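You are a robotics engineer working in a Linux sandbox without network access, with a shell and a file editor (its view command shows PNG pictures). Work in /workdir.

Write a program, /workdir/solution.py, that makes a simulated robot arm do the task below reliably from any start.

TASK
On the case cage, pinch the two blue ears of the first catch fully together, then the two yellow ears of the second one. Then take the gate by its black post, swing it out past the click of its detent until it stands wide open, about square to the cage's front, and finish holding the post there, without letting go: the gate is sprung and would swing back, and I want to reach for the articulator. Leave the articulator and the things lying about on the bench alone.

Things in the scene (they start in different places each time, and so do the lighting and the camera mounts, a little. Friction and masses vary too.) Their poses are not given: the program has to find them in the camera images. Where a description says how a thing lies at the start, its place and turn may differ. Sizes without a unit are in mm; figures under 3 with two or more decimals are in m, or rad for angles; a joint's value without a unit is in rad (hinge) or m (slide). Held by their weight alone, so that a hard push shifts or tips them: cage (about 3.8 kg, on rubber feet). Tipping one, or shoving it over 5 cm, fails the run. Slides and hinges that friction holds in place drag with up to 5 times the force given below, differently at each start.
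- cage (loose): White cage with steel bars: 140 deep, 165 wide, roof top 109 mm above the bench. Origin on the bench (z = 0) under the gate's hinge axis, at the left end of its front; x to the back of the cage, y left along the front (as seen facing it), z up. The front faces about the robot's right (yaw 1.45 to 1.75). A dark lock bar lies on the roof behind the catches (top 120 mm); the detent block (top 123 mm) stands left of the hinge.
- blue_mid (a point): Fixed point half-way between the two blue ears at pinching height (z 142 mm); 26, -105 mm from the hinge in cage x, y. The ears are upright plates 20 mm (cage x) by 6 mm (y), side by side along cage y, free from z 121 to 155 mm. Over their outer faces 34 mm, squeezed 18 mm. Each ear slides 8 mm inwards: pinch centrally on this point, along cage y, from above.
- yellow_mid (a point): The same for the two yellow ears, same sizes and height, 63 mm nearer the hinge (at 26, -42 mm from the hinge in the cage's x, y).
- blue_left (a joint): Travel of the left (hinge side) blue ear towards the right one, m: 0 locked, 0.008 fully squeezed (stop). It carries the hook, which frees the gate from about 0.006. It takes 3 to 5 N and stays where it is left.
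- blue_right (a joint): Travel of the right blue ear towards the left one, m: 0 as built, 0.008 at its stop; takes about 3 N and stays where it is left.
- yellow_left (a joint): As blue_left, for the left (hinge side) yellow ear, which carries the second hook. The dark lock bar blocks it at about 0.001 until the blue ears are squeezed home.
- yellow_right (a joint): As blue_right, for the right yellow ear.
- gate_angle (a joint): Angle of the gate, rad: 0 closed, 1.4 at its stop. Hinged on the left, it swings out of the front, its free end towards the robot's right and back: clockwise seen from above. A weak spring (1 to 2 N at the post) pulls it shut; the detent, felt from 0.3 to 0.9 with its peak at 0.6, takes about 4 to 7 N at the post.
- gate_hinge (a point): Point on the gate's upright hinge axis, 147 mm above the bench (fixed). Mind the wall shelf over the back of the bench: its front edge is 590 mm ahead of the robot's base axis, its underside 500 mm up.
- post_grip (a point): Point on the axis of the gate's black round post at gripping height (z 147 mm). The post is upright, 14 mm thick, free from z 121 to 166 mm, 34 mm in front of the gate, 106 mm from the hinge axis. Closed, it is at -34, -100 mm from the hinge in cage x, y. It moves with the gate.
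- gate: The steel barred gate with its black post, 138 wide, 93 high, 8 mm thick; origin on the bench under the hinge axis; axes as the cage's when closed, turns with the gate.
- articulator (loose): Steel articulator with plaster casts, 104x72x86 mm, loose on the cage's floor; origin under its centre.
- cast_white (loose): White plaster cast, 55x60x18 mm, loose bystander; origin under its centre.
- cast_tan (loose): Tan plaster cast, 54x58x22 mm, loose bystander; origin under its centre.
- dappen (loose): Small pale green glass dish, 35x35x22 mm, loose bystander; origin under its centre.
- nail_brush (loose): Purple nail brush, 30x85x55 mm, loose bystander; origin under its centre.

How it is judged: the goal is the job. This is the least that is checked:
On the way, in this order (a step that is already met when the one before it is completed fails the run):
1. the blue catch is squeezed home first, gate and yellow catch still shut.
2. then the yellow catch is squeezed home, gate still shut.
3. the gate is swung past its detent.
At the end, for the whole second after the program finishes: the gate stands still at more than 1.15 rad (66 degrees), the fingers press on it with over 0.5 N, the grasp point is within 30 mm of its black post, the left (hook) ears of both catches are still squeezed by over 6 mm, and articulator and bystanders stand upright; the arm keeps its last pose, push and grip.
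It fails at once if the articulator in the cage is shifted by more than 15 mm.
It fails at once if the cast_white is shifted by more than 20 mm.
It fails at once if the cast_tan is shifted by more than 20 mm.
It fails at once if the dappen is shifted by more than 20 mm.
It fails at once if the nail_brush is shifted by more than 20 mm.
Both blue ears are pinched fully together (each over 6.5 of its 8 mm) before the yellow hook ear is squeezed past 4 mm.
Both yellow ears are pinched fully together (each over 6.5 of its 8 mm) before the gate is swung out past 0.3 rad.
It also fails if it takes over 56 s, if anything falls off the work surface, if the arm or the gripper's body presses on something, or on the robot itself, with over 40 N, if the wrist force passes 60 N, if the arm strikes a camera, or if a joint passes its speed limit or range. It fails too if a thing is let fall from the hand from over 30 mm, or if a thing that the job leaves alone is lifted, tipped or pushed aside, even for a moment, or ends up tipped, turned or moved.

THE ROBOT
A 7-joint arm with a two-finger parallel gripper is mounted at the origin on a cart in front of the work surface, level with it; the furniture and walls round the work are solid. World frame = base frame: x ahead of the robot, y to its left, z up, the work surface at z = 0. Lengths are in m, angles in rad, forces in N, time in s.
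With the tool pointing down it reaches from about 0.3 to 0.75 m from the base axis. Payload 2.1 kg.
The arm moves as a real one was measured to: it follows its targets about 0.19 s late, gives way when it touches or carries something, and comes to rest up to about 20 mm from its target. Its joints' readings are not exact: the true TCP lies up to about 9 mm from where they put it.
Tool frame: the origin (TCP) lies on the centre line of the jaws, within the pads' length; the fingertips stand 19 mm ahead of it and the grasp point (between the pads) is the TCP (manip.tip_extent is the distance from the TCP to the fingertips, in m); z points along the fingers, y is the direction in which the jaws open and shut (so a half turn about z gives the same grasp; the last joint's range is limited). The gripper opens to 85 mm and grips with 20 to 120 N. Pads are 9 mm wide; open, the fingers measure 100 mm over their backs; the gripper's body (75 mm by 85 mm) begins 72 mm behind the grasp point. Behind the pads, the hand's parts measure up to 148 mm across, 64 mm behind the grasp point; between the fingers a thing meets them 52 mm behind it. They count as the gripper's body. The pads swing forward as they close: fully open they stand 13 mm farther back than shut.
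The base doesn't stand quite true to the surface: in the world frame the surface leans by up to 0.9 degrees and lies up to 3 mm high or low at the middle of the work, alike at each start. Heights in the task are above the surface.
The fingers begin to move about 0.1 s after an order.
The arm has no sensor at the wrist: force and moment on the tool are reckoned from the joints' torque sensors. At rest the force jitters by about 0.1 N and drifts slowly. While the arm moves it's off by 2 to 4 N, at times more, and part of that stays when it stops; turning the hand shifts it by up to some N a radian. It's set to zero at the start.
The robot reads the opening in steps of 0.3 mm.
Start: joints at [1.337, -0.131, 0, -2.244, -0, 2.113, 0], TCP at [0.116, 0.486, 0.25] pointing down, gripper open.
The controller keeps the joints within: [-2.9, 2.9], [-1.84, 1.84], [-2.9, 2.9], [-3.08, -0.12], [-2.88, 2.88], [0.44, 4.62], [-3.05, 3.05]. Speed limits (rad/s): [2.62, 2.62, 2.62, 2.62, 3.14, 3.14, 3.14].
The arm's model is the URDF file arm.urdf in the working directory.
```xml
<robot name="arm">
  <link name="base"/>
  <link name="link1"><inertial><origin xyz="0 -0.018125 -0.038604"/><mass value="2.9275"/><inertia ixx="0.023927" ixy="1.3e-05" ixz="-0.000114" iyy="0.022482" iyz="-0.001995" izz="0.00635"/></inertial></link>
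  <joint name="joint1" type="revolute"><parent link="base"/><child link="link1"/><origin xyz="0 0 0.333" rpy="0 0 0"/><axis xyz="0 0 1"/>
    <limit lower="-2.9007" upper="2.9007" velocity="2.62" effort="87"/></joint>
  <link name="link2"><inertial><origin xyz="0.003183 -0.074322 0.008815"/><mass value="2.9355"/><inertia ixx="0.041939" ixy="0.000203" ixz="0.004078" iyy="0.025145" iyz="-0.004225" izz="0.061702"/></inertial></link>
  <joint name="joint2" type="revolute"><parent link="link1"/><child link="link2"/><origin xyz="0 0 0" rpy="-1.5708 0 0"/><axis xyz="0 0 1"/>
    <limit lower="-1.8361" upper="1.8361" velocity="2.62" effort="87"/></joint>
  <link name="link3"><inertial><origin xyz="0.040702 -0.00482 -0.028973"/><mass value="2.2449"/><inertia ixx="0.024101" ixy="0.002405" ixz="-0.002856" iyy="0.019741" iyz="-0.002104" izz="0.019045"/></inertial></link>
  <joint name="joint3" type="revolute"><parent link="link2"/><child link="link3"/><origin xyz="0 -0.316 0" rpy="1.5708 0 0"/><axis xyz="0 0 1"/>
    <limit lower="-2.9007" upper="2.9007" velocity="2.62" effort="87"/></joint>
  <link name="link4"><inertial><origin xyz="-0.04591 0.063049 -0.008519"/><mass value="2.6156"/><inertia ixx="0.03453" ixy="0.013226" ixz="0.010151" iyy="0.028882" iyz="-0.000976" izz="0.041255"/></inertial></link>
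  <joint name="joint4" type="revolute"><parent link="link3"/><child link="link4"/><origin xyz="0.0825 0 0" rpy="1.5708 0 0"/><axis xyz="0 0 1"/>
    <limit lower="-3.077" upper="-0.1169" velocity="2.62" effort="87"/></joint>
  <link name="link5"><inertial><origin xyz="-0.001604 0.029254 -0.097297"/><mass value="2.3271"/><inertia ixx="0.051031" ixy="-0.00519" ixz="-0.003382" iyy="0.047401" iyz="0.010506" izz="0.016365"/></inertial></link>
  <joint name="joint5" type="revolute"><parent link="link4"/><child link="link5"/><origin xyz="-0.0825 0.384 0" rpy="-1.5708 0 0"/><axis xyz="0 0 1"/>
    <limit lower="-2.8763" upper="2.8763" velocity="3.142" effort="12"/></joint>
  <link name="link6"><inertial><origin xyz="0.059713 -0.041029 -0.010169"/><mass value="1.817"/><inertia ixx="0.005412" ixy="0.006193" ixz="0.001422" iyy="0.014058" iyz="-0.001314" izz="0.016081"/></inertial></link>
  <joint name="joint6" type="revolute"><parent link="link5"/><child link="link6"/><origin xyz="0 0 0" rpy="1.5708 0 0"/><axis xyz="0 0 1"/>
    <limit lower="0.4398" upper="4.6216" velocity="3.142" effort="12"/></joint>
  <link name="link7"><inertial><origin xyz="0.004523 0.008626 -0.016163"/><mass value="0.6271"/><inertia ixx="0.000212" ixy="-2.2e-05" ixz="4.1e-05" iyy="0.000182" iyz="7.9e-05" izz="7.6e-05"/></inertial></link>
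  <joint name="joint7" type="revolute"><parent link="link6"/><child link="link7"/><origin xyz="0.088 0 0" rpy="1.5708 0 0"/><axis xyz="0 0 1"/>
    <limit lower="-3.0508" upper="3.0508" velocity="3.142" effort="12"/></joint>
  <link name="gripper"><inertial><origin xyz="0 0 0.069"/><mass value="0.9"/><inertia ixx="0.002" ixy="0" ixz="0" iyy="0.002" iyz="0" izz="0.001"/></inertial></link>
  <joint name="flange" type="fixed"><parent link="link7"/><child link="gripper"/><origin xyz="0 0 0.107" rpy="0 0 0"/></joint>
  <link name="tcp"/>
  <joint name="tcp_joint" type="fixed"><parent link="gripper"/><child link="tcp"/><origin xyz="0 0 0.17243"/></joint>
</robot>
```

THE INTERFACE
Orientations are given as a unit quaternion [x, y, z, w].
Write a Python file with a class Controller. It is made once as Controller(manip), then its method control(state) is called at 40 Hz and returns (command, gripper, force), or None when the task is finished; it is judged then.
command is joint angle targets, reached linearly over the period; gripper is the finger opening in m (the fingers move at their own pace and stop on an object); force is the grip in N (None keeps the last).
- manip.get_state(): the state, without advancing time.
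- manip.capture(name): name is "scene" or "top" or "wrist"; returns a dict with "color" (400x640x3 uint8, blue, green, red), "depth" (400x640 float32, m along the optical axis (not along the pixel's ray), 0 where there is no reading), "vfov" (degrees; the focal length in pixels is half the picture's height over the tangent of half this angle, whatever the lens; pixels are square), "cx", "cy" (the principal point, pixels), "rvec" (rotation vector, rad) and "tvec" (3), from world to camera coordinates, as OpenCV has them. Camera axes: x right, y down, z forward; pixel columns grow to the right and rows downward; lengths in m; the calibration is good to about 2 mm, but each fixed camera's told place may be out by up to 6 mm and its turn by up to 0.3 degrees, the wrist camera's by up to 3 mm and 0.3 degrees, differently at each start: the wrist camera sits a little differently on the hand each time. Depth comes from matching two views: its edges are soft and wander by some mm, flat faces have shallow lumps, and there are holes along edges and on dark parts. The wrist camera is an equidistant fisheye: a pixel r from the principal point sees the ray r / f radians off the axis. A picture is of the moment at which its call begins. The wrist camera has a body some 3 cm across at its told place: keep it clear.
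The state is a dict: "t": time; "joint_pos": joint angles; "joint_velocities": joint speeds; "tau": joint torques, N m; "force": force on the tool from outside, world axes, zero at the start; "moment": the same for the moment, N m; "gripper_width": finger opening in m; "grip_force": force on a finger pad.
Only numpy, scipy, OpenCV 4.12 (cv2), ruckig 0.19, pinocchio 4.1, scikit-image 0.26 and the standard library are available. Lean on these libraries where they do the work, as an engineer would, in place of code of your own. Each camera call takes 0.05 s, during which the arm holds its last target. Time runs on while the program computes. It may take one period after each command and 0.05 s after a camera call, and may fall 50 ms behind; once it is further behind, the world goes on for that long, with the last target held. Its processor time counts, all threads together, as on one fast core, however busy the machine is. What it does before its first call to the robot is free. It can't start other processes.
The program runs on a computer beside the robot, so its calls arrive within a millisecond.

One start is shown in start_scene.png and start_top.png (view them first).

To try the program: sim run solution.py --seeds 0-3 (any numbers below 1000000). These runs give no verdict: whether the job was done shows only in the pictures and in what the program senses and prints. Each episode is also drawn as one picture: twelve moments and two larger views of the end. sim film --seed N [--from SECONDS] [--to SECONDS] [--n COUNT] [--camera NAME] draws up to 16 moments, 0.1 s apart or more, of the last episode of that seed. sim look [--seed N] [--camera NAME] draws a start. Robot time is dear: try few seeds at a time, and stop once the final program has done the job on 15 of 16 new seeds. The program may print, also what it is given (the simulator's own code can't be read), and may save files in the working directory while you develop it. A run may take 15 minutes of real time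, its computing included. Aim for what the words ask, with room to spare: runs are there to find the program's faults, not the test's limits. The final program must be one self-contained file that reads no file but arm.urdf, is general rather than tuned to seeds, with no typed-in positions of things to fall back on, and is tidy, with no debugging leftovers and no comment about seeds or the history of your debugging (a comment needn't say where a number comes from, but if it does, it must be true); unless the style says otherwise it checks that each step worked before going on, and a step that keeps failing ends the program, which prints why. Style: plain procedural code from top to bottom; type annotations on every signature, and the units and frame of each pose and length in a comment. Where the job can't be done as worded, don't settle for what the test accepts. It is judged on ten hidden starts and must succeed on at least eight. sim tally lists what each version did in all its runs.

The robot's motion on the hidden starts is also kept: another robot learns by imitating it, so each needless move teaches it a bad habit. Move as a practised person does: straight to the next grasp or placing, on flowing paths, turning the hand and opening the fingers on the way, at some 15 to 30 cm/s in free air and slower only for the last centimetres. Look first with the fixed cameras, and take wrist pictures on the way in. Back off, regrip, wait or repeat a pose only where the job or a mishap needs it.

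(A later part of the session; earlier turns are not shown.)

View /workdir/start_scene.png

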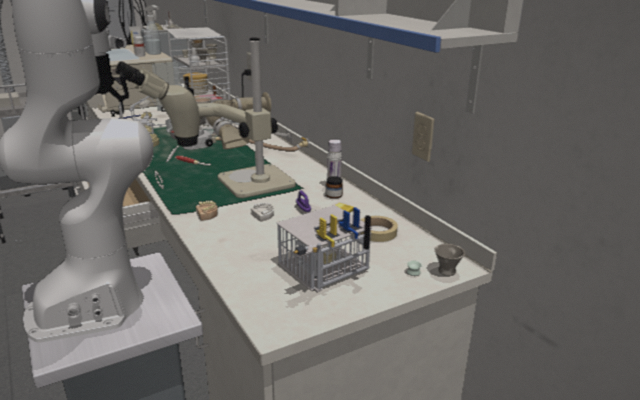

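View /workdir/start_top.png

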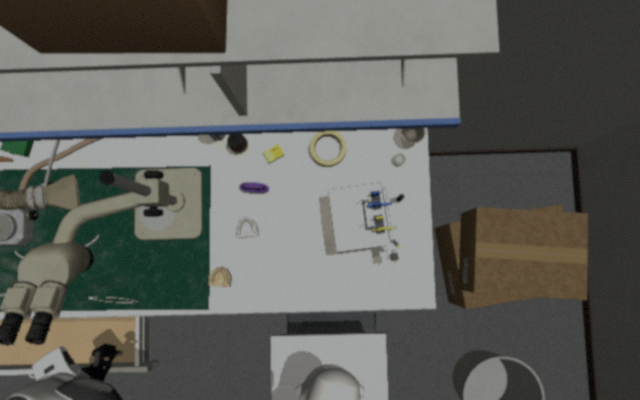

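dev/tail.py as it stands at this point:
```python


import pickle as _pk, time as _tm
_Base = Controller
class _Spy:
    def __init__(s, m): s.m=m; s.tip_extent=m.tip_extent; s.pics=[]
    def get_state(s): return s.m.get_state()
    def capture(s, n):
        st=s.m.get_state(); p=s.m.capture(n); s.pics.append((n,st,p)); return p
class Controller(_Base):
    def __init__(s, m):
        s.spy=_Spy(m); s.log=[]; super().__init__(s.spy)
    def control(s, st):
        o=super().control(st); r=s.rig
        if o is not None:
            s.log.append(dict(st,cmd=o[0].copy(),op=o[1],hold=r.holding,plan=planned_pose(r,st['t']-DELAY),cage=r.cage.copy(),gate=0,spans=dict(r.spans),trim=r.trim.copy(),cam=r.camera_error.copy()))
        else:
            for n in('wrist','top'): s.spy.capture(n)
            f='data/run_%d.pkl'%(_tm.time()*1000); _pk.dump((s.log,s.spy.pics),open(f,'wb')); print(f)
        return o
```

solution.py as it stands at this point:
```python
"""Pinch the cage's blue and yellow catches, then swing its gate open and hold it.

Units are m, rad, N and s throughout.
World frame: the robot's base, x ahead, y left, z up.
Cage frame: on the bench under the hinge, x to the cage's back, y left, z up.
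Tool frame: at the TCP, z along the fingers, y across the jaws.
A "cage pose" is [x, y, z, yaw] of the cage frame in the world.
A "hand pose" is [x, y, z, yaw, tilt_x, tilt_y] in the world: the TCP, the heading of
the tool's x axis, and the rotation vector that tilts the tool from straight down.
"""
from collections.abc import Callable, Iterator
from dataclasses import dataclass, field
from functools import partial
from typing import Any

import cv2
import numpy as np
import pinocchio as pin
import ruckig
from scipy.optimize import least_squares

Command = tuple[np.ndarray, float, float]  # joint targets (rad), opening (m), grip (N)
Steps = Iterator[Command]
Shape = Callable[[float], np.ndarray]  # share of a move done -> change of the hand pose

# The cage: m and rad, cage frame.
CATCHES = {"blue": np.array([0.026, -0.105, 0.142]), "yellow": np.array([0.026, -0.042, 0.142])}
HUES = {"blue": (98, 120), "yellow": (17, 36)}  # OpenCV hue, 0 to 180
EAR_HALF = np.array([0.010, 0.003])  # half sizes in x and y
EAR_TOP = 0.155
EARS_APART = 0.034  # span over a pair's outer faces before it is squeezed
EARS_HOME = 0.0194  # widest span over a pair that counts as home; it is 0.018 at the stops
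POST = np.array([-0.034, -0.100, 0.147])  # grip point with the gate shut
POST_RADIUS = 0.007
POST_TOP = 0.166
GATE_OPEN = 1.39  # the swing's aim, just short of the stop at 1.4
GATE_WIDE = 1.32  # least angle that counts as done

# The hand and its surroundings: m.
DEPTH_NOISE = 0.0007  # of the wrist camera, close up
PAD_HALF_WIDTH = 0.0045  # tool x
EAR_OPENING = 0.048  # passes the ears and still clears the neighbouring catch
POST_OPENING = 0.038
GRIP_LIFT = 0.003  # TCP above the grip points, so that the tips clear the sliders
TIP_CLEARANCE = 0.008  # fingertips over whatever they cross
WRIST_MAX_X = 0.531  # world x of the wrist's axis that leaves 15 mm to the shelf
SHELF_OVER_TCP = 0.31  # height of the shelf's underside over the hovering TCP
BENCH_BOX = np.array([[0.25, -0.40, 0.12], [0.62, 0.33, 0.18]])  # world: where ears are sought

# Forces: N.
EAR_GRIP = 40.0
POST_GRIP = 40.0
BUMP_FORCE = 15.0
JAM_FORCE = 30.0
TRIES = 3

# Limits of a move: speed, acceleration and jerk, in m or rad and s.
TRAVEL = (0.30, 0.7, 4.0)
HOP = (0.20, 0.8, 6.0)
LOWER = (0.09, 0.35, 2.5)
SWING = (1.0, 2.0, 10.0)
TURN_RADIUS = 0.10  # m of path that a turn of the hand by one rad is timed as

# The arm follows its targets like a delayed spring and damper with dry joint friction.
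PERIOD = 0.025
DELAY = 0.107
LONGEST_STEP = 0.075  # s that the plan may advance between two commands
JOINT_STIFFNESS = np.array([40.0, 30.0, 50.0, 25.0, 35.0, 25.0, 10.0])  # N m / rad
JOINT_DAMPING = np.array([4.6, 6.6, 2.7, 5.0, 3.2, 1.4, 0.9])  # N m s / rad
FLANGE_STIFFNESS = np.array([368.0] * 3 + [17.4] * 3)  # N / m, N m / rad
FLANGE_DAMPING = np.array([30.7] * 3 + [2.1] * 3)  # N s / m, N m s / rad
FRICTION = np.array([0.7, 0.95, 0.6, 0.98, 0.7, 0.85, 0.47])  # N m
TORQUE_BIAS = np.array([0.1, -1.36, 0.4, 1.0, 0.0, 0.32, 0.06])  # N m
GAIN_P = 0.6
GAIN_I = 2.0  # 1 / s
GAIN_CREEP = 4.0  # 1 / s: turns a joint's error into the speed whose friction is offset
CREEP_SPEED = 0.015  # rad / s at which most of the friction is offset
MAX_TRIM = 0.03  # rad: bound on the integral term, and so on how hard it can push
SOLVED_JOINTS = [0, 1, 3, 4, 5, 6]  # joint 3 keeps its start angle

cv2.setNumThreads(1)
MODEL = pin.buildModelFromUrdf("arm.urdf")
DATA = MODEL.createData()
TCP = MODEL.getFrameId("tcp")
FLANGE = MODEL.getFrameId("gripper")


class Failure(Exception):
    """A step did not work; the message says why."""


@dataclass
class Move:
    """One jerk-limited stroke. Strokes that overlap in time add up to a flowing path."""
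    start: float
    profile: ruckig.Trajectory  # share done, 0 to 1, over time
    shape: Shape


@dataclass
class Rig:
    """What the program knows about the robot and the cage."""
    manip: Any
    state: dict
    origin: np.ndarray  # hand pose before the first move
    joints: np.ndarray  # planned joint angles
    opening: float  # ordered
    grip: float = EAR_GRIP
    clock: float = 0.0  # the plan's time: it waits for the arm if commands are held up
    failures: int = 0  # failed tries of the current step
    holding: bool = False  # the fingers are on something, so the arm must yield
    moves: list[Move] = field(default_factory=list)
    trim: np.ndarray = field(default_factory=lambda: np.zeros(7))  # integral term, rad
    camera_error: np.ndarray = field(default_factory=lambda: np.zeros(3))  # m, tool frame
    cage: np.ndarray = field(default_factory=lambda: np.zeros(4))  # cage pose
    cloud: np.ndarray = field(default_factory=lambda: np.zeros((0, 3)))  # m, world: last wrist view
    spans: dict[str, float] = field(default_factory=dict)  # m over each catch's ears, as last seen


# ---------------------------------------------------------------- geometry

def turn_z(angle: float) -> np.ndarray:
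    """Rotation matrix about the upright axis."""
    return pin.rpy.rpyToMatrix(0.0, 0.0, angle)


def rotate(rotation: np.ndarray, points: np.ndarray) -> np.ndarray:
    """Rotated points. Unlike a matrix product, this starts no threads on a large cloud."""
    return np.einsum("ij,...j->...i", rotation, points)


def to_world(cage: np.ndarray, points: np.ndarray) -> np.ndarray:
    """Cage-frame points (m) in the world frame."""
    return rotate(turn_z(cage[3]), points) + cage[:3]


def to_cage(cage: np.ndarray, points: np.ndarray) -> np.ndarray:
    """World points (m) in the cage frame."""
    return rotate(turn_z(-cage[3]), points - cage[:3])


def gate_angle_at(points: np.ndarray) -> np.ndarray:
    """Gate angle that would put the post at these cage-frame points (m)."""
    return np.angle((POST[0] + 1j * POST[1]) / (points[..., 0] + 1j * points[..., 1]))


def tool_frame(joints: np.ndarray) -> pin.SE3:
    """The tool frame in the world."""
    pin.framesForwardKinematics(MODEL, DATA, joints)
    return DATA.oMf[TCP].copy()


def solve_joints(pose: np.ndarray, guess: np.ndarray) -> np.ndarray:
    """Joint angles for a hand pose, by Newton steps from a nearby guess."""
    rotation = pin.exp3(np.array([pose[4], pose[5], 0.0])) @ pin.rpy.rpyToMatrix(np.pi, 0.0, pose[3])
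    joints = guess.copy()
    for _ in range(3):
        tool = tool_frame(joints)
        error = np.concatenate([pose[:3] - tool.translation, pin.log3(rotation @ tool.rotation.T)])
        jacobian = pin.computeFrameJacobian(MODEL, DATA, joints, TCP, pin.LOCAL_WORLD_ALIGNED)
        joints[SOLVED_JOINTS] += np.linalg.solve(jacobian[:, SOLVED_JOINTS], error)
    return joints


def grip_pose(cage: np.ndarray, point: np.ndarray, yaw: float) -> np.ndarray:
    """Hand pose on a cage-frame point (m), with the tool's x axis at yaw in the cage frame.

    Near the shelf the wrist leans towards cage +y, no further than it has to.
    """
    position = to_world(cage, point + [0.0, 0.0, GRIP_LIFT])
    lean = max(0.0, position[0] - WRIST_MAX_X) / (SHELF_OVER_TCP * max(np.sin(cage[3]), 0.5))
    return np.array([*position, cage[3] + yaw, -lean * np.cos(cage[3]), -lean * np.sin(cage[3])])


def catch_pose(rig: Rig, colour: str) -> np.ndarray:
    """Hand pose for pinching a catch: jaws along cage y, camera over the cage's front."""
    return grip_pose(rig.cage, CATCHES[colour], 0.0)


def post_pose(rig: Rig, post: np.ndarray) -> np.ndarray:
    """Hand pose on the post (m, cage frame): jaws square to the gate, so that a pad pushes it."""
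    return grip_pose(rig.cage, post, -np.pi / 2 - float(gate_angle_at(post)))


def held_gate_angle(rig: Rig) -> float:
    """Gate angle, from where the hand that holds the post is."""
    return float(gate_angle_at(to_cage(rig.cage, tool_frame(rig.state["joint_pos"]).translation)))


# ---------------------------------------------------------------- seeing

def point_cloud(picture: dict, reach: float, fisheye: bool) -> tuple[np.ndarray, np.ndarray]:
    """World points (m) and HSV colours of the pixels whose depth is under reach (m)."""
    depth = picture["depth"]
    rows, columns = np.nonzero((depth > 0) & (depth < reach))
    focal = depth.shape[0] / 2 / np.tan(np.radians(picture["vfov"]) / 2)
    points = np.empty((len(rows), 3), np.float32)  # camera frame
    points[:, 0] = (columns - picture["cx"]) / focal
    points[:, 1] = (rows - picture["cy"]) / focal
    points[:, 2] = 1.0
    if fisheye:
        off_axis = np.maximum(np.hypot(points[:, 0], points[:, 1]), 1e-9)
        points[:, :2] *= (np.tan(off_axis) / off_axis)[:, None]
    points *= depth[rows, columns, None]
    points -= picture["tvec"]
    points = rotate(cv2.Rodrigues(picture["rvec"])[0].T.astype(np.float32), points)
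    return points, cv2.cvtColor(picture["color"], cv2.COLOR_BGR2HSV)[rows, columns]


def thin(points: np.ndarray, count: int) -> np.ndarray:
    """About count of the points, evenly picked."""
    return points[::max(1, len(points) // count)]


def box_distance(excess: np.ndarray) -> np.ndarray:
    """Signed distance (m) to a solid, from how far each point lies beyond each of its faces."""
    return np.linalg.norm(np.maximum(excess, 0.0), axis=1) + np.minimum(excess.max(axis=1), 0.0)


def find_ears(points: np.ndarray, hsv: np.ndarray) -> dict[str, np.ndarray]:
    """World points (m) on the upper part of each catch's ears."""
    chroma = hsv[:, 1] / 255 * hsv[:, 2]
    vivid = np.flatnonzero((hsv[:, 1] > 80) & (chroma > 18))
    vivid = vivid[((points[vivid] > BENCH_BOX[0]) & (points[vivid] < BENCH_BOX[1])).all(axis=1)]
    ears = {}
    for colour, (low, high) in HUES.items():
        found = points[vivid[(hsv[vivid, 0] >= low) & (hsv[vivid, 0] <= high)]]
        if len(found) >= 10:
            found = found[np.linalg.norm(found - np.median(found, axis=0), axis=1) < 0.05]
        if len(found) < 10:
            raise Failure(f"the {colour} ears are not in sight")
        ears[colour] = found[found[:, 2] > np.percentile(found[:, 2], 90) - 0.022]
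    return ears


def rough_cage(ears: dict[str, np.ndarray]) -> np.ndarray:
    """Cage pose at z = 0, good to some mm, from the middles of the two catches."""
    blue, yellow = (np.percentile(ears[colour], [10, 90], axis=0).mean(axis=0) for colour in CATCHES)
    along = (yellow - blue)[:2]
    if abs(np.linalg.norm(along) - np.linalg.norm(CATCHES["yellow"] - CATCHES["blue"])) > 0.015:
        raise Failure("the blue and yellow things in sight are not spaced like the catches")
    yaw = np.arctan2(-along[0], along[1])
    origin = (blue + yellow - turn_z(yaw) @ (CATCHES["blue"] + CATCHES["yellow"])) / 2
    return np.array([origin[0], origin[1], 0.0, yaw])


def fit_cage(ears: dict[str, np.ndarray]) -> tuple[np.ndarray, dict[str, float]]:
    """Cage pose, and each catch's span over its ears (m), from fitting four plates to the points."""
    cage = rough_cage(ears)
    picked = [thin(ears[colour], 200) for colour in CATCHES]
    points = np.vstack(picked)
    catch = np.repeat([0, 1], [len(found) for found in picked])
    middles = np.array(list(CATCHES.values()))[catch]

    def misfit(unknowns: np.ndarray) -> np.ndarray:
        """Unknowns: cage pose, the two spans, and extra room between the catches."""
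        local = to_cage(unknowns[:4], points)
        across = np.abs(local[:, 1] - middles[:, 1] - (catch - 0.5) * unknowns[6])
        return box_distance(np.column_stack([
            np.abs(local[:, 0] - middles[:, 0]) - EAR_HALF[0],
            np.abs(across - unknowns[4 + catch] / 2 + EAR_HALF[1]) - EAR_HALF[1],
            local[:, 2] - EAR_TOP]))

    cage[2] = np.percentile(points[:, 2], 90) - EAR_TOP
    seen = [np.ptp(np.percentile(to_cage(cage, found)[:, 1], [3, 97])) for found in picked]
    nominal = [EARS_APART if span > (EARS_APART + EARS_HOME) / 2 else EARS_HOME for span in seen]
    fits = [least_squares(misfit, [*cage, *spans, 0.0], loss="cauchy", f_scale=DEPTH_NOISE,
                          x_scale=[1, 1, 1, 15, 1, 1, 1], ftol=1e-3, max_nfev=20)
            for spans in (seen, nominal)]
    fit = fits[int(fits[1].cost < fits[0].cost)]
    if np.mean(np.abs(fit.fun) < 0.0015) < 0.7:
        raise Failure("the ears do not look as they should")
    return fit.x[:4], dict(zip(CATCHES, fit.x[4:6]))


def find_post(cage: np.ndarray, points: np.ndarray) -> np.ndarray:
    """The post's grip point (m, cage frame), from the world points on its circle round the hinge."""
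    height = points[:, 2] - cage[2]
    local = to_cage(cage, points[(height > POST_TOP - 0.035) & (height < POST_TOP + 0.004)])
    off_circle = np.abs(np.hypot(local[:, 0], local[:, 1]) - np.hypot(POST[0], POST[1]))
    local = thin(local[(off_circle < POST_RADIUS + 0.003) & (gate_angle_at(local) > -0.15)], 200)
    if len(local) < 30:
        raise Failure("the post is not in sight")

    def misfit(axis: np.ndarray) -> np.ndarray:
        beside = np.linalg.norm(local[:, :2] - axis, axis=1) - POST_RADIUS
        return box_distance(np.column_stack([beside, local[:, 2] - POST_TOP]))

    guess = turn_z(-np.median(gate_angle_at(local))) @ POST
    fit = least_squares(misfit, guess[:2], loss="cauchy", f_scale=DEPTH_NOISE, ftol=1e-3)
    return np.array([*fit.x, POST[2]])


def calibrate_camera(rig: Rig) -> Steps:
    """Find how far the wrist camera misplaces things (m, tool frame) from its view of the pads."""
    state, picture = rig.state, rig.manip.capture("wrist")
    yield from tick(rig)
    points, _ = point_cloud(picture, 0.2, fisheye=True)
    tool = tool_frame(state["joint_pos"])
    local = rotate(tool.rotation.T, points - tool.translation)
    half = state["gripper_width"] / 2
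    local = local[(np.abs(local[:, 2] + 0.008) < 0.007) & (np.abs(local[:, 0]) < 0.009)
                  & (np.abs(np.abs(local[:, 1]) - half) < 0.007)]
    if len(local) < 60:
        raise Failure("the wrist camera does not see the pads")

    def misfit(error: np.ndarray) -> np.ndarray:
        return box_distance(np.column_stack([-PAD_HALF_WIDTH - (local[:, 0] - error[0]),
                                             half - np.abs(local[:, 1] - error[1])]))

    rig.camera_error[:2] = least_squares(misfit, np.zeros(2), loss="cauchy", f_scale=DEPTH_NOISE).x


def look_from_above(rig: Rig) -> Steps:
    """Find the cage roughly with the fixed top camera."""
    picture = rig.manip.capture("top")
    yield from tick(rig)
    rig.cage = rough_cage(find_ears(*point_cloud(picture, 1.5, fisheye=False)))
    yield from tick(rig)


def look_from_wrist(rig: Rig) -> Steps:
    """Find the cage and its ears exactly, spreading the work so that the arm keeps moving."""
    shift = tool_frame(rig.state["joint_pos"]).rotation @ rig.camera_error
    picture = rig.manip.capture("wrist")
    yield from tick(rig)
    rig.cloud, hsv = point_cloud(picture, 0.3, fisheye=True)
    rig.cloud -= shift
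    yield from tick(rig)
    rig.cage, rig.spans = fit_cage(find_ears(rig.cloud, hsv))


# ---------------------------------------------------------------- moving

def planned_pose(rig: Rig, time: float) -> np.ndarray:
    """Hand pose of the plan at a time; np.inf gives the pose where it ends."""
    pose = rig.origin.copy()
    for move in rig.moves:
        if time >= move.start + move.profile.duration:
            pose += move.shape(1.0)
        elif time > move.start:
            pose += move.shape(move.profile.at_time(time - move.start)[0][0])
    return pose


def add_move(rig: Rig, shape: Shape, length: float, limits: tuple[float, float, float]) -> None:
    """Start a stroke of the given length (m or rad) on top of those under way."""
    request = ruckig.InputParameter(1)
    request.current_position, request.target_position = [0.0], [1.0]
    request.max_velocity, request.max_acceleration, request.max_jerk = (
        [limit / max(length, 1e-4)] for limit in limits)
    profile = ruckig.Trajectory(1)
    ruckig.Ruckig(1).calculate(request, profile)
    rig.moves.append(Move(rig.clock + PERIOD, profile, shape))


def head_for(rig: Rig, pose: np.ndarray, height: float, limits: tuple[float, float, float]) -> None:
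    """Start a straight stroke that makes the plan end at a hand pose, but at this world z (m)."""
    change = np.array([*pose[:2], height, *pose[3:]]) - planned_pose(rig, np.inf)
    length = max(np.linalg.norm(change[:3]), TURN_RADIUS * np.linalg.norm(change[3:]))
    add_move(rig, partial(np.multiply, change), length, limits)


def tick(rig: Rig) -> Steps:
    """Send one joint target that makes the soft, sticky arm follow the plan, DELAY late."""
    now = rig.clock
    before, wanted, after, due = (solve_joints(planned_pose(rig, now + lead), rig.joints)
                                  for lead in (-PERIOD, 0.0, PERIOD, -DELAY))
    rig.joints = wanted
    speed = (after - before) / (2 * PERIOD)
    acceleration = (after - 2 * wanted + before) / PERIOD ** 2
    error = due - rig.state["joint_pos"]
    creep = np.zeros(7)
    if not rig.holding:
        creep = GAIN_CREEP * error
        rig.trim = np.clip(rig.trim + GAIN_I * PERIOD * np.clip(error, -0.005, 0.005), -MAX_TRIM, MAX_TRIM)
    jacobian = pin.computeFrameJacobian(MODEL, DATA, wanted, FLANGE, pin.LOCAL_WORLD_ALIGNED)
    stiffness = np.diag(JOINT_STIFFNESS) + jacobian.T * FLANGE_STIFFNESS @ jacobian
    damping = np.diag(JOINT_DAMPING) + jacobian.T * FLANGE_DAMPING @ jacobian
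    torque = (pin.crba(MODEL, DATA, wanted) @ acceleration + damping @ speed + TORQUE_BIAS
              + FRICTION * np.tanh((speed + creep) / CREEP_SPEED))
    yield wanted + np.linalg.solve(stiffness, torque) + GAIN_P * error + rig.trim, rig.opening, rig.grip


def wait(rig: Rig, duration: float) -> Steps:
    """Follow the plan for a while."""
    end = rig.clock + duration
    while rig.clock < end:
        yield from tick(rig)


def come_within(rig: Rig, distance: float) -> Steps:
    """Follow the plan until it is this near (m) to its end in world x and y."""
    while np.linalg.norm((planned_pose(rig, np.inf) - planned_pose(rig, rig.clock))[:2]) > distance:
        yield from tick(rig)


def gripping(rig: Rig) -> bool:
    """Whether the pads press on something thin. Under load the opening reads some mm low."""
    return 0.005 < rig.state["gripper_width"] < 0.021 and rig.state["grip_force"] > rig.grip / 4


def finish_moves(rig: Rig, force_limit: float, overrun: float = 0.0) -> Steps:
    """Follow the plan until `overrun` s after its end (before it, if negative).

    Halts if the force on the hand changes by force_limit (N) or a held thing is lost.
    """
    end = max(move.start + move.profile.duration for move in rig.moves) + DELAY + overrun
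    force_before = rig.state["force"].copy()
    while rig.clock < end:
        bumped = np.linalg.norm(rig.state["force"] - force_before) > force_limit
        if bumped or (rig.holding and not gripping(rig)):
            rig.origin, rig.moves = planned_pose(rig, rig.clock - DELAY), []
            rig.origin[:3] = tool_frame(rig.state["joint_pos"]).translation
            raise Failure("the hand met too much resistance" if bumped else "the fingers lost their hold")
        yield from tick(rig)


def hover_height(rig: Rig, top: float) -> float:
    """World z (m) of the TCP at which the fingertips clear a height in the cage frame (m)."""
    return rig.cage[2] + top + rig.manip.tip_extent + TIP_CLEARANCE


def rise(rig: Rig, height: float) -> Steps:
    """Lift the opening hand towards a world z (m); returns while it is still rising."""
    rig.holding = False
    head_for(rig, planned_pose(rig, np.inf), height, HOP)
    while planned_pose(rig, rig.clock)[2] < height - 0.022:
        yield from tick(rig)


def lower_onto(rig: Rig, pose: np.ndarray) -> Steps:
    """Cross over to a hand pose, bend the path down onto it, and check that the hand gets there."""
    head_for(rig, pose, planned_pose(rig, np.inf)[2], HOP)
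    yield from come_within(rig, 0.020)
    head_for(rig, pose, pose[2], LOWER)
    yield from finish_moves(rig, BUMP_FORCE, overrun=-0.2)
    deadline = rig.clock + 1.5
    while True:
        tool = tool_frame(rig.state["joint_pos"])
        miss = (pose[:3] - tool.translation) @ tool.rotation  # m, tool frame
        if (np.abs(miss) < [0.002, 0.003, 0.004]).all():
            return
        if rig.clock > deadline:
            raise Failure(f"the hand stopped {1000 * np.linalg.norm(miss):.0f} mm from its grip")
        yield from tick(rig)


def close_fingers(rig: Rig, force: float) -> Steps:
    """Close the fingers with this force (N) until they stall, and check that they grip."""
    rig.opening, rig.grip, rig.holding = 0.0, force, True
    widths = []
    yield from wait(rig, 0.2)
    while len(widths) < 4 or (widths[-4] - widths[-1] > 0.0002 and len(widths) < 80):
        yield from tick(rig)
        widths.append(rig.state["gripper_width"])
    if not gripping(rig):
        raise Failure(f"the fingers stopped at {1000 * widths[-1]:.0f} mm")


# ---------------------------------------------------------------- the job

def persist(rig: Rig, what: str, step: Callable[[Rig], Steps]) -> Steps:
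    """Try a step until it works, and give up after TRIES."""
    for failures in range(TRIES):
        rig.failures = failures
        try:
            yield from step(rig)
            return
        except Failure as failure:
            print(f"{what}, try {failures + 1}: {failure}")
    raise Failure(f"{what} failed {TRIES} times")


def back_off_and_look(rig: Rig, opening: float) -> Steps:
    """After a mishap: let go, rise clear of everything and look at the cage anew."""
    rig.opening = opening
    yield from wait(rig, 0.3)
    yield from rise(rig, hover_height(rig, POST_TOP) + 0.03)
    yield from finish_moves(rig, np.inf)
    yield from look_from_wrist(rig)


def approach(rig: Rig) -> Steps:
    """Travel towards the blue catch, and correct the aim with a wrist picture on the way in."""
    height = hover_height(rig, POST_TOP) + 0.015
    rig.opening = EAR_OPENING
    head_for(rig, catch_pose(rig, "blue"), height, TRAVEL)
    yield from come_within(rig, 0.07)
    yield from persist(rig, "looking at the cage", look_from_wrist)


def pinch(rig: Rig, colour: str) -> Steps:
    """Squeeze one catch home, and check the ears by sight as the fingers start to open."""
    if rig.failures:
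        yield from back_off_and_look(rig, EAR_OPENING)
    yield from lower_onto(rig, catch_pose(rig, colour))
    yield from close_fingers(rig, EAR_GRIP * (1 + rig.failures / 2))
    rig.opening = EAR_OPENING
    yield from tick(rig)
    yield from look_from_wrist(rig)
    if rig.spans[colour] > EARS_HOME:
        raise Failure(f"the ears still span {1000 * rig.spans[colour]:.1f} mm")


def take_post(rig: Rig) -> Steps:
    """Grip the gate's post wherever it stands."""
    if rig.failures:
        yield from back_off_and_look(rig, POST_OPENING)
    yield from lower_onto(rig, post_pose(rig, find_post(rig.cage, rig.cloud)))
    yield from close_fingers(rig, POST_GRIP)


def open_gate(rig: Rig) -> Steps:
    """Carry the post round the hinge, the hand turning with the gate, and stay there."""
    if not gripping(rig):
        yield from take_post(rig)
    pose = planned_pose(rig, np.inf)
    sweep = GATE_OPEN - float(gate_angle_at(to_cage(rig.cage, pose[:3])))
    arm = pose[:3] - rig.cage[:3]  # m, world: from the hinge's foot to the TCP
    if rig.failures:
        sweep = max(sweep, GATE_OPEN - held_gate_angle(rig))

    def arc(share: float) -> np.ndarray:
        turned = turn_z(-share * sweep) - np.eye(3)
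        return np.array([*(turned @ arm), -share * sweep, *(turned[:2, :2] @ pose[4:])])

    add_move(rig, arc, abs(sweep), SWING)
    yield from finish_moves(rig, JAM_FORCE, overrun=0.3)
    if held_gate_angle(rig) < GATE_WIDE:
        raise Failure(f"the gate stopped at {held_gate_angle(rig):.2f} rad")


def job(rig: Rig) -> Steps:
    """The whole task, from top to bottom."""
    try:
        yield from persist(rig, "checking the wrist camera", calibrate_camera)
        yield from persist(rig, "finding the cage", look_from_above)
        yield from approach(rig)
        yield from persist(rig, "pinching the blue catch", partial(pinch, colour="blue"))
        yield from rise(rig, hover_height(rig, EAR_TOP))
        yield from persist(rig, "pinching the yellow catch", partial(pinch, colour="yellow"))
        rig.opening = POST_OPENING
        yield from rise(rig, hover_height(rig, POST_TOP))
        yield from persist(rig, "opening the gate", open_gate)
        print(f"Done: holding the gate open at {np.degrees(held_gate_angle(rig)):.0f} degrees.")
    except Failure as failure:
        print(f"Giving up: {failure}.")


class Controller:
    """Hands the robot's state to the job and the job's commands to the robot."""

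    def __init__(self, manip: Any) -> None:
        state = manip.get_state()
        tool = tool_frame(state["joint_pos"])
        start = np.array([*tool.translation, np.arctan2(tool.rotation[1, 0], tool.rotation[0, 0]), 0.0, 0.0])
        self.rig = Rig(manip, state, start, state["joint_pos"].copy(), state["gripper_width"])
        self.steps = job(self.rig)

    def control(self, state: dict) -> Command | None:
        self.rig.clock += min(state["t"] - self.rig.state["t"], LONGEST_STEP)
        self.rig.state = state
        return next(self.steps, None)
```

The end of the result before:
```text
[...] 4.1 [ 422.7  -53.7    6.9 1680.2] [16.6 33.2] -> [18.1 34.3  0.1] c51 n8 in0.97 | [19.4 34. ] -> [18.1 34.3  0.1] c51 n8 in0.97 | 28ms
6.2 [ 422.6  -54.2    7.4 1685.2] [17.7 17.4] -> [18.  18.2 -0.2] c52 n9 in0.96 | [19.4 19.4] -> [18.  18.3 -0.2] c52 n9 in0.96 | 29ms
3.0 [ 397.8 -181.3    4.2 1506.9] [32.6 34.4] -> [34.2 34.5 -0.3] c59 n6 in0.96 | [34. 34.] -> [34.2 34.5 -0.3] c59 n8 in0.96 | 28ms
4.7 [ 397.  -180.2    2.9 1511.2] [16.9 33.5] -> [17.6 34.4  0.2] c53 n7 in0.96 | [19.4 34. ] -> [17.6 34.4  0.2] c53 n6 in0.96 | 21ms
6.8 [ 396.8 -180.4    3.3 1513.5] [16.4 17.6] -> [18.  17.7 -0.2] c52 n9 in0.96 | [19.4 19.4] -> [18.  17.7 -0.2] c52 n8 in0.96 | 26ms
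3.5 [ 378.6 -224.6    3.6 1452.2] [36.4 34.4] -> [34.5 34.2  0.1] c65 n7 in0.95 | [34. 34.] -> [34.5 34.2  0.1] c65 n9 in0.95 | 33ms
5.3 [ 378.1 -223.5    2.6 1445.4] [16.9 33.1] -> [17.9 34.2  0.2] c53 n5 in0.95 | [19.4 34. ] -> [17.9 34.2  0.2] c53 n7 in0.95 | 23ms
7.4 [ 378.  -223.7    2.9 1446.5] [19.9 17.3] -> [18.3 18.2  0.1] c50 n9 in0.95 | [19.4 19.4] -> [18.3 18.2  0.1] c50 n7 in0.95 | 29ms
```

```bash
cd /workdir; python3 - <<'E'
s=open('solution.py').read()
a=s.index("    nominal = [");b=s.index("    if np.mean(np.abs(fit.fun)")
s=s[:a]+'''    spans = [EARS_APART if span > (EARS_APART + EARS_HOME) / 2 else EARS_HOME for span in seen]
    fit = least_squares(misfit, [*cage, *spans, 0.0], loss="cauchy", f_scale=DEPTH_NOISE,
                        x_scale=[1, 1, 1, 15, 1, 1, 1], ftol=1e-3, max_nfev=20)
'''+s[b:]
s=s.replace("    start: float\n","    start: float  # s, on the plan's clock\n").replace("    opening: float  # ordered\n    grip: float = EAR_GRIP\n","    opening: float  # m, as ordered\n    grip: float = EAR_GRIP  # N, as ordered\n")
s=s.replace('''    pose = planned_pose(rig, np.inf)
    sweep''','''    pose = planned_pose(rig, np.inf)  # hand pose, world
    sweep''').replace('''+ 0.015
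    rig.opening''','''+ 0.015  # m, world z
    rig.opening''').replace('''    shift = tool_frame(rig.state["joint_pos"]).rotation @ rig.camera_error
''','''    shift = tool_frame(rig.state["joint_pos"]).rotation @ rig.camera_error  # m, world
''').replace('''    half = state["gripper_width"] / 2
''','''    half = state["gripper_width"] / 2  # m: tool y of the pads' faces
''').replace("JAM_FORCE = 30.0\nTRIES = 3\n","JAM_FORCE = 30.0\n\nTRIES = 3  # per step\n")
open('solution.py','w').write(s)
E
sed -i "s/st\['t'\]-DELAY/r.clock-DELAY/" dev/tail.py; cat solution.py dev/tail.py > dev/logged.py; sim run dev/logged.py --seeds 1; python3 dev/summ.py 1; sim run solution.py --seeds 1000-1007
```

```text
seed 1: ran (12.47 s)
  peaks (forces smoothed over 0.04 s; joint_speed as a share of its limit): {'wrist_N': 11.25, 'joint_speed': 0.6}
  printed:
    Done: holding the gate open at 79 degrees.
    data/run_1799220107879.pkl
seed 1 drawn, picture: /workdir/pics/film_32_1.png
1 run
107879 T11.1 cage [ 443.4  -31.3    7.5 1964.1] maxerr 3.9 at grips [-0.  -0.4 -0.2] [0.3 0.3 0.1] [0.5 0.2 0.5] shelf gap 14
    spans [18.1 18.5] end travel [7.8 7.8 7.8 7.9] cage moved [-1.4 -1.1 -2.8] post x in pad -0.6 w 12.2 F 41 ang 1.377 endmove 0.01 gaps [0.075, 0.075, 0.075, 0.075, 0.075]
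seed 1000: ran (12.57 s)
  peaks (forces smoothed over 0.04 s; joint_speed as a share of its limit): {'wrist_N': 12.74, 'joint_speed': 0.6}
  printed:
    Done: holding the gate open at 79 degrees.
seed 1001: ran (13.12 s)
  peaks (forces smoothed over 0.04 s; joint_speed as a share of its limit): {'wrist_N': 8.54, 'joint_speed': 0.62}
  printed:
    Done: holding the gate open at 79 degrees.
seed 1002: ran (12.87 s)
  peaks (forces smoothed over 0.04 s; joint_speed as a share of its limit): {'wrist_N': 9.51, 'joint_speed': 0.63}
  printed:
    Done: holding the gate open at 79 degrees.
seed 1003: ran (12.72 s, 0.05 s of it while the program computed)
  peaks (forces smoothed over 0.04 s; joint_speed as a share of its limit): {'wrist_N': 8.22, 'joint_speed': 0.61}
  printed:
    Done: holding the gate open at 79 degrees.
seed 1004: ran (13.07 s)
  peaks (forces smoothed over 0.04 s; joint_speed as a share of its limit): {'wrist_N': 11.06, 'joint_speed': 0.59}
  printed:
    Done: holding the gate open at 79 degrees.
seed 1005: ran (12.7 s)
  peaks (forces smoothed over 0.04 s; joint_speed as a share of its limit): {'wrist_N': 9.8, 'joint_speed': 0.63}
  printed:
    Done: holding the gate open at 79 degrees.
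seed 1006: ran (12.9 s)
  peaks (forces smoothed over 0.04 s; joint_speed as a share of its limit): {'wrist_N': 7.71, 'joint_speed': 0.6}
  printed:
    Done: holding the gate open at 79 degrees.
seed 1007: ran (12.42 s)
  peaks (forces smoothed over 0.04 s; joint_speed as a share of its limit): {'wrist_N': 8.92, 'joint_speed': 0.58}
  printed:
    Done: holding the gate open at 79 degrees.
seed 1000 drawn, picture: /workdir/pics/film_40_1000.png
seed 1001 drawn, picture: /workdir/pics/film_40_1001.png
seed 1002 drawn, picture: /workdir/pics/film_40_1002.png
seed 1003 drawn, picture: /workdir/pics/film_40_1003.png
seed 1004 drawn, picture: /workdir/pics/film_40_1004.png
seed 1005 drawn, picture: /workdir/pics/film_40_1005.png
seed 1006 drawn, picture: /workdir/pics/film_40_1006.png
seed 1007 drawn, picture: /workdir/pics/film_40_1007.png
8 run
```

```bash
cd /workdir; sim run solution.py --seeds 1008-1015 | grep -v drawn; python3 - <<'E'
import cv2,glob,numpy as np
fs=sorted(glob.glob('pics/film_*_10[01]?.png'),key=lambda f:f[-8:])
for k,n in enumerate('ab'):
    t=[]
    for f in fs[8*k:8*k+8]:
        im=cv2.imread(f);x=np.hstack([im[700:1000,130:530],im[760:1060,700:1150]]);cv2.putText(x,f[-8:-4],(5,290),0,.7,(0,0,255),2);t.append(x)
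    cv2.imwrite(f'pics/{n}.png',np.vstack([np.hstack(t[i:i+2]) for i in range(0,8,2)]))
E
sim film --seed 1009 --from 2.5 --to 11.5 --n 16 --camera wrist; sim tally | tail -20
```

View /workdir/pics/a.png

View /workdir/pics/b.png

```text
seed 1008: ran (12.93 s, 0.33 s of it while the program computed)
  peaks (forces smoothed over 0.04 s; joint_speed as a share of its limit): {'wrist_N': 9.04, 'joint_speed': 0.63}
  printed:
    Done: holding the gate open at 79 degrees.
seed 1009: ran (12.92 s, 0.42 s of it while the program computed)
  peaks (forces smoothed over 0.04 s; joint_speed as a share of its limit): {'wrist_N': 9.84, 'joint_speed': 0.6}
  printed:
    Done: holding the gate open at 79 degrees.
seed 1010: ran (13.14 s, 0.37 s of it while the program computed)
  peaks (forces smoothed over 0.04 s; joint_speed as a share of its limit): {'wrist_N': 8.23, 'joint_speed': 0.62}
  printed:
    Done: holding the gate open at 79 degrees.
seed 1011: ran (12.87 s, 0.3 s of it while the program computed)
  peaks (forces smoothed over 0.04 s; joint_speed as a share of its limit): {'wrist_N': 12.91, 'joint_speed': 0.62}
  printed:
    Done: holding the gate open at 79 degrees.
seed 1012: ran (12.42 s, 0.09 s of it while the program computed)
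  peaks (forces smoothed over 0.04 s; joint_speed as a share of its limit): {'wrist_N': 8.17, 'joint_speed': 0.6}
  printed:
    Done: holding the gate open at 79 degrees.
seed 1013: ran (13.0 s)
  peaks (forces smoothed over 0.04 s; joint_speed as a share of its limit): {'wrist_N': 11.17, 'joint_speed': 0.63}
  printed:
    Done: holding the gate open at 79 degrees.
seed 1014: ran (13.06 s, 0.06 s of it while the program computed)
  peaks (forces smoothed over 0.04 s; joint_speed as a share of its limit): {'wrist_N': 7.56, 'joint_speed': 0.61}
  printed:
    Done: holding the gate open at 79 degrees.
seed 1015: ran (12.42 s)
  peaks (forces smoothed over 0.04 s; joint_speed as a share of its limit): {'wrist_N': 9.3, 'joint_speed': 0.59}
  printed:
    Done: holding the gate open at 78 degrees.
8 run
picture: /workdir/pics/part_1_1009.png
version 1, dev/cap.py: 4 runs, on seeds 0-3; peak wrist force 0 N, highest fall 0 mm, largest shift of a thing to be left alone 0 mm
version 2, dev/cap.py: 16 runs, on seeds 4-19; peak wrist force 0 N, highest fall 0 mm, largest shift of a thing to be left alone 0 mm
version 3, dev/exp1.py: 1 runs, on seeds 0; peak wrist force 1 N, highest fall 0 mm, largest shift of a thing to be left alone 0 mm
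version 4, dev/logged.py: 1 runs, on seeds 0; peak wrist force 6 N, highest fall 0 mm, largest shift of a thing to be left alone 0 mm
version 5, dev/logged.py: 1 runs, on seeds 2; peak wrist force 12 N, highest fall 0 mm, largest shift of a thing to be left alone 0 mm
version 6, dev/logged.py: 3 runs, on seeds 15-17; peak wrist force 13 N, highest fall 0 mm, largest shift of a thing to be left alone 0 mm
version 7, dev/faulty.py: 1 runs, on seeds 12; peak wrist force 7 N, highest fall 0 mm, largest shift of a thing to be left alone 0 mm
version 8, dev/logged.py: 4 runs, on seeds 10-13; peak wrist force 10 N, highest fall 0 mm, largest shift of a thing to be left alone 0 mm
version 9, dev/logged.py: 1 runs, on seeds 1; peak wrist force 11 N, highest fall 0 mm, largest shift of a thing to be left alone 0 mm
version 10, solution.py as it stands: 16 runs, on seeds 1000-1015; peak wrist force 13 N, highest fall 0 mm, largest shift of a thing to be left alone 0 mm
```

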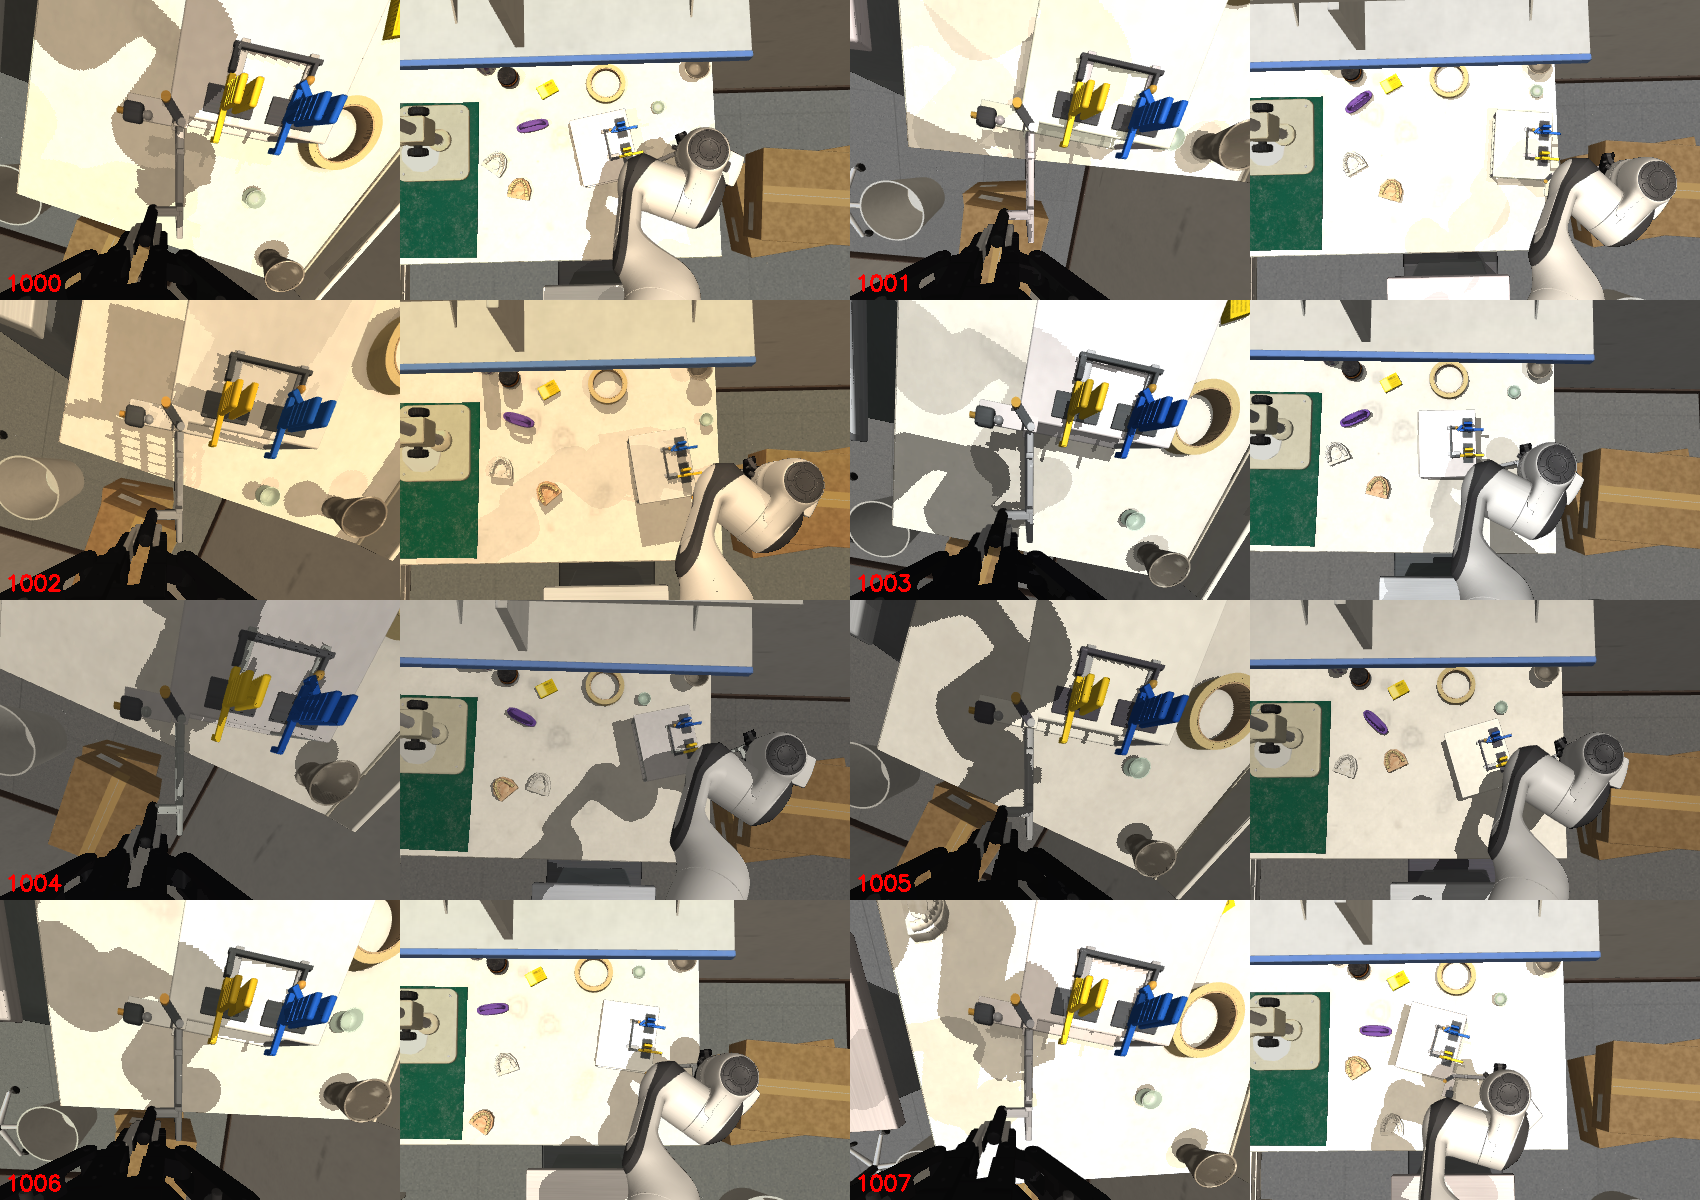

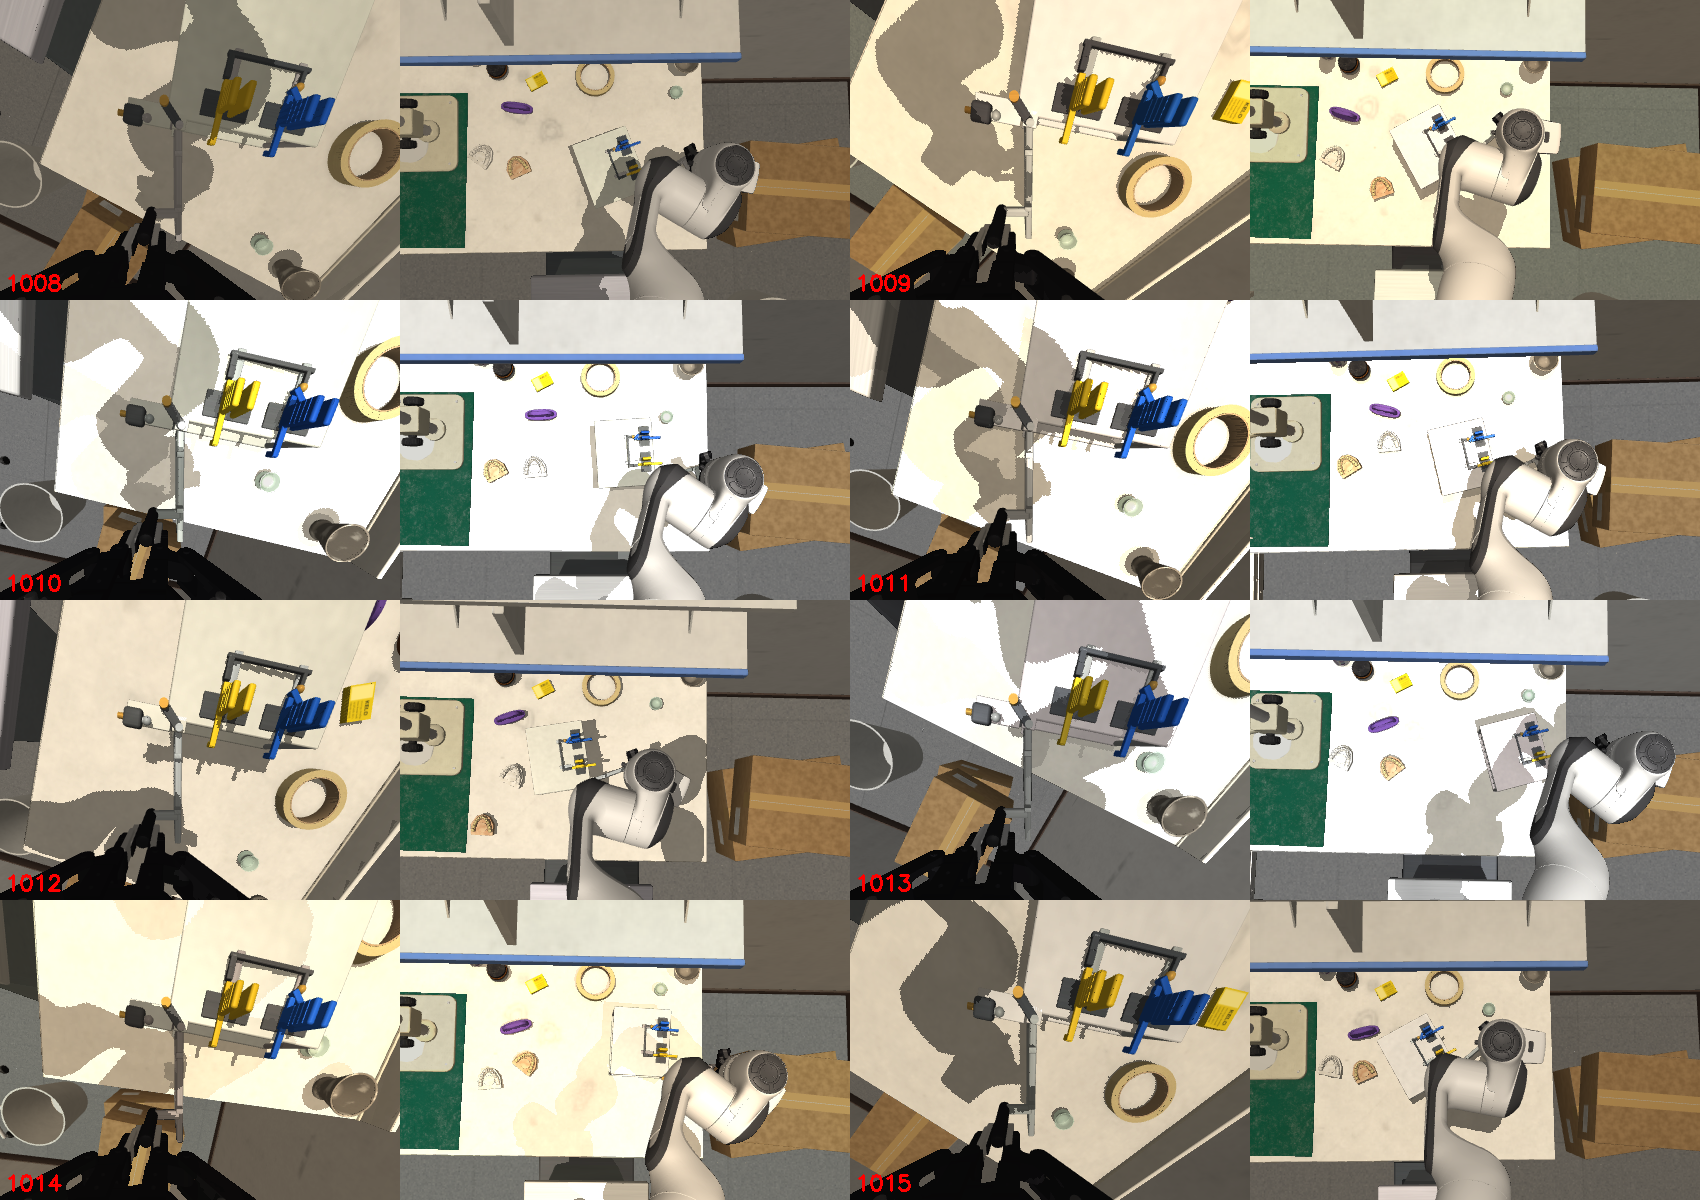

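View /workdir/pics/part_1_1009.png

```bash
cd /workdir; grep -nE "seed|lambda|pickle|open\(|print" solution.py; wc -l solution.py; rm -rf data __pycache__
```

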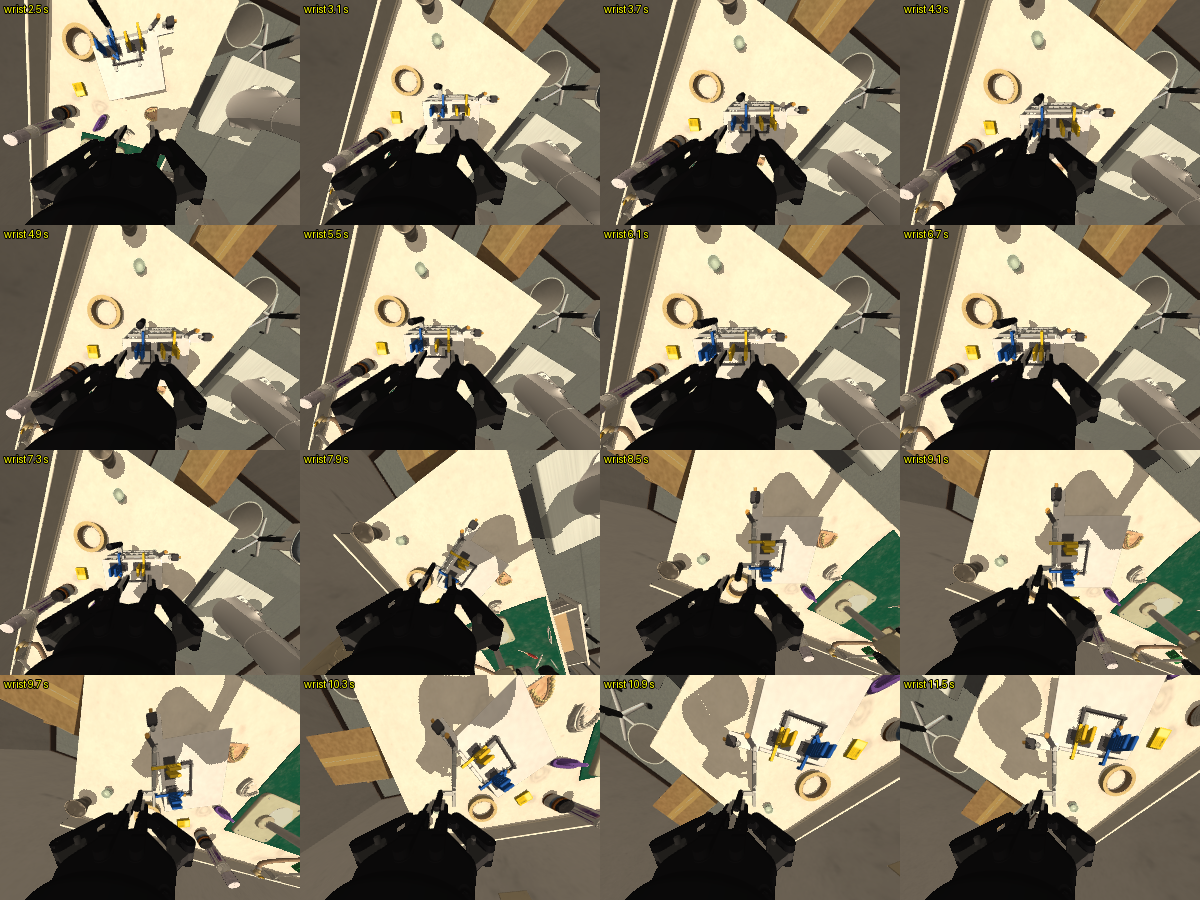

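```text
114:    trim: np.ndarray = field(default_factory=lambda: np.zeros(7))  # integral term, rad
115:    camera_error: np.ndarray = field(default_factory=lambda: np.zeros(3))  # m, tool frame
116:    cage: np.ndarray = field(default_factory=lambda: np.zeros(4))  # cage pose
117:    cloud: np.ndarray = field(default_factory=lambda: np.zeros((0, 3)))  # m, world: last wrist view
470:            print(f"{what}, try {failures + 1}: {failure}")
545:        print(f"Done: holding the gate open at {np.degrees(held_gate_angle(rig)):.0f} degrees.")
547:        print(f"Giving up: {failure}.")
563 solution.py
```

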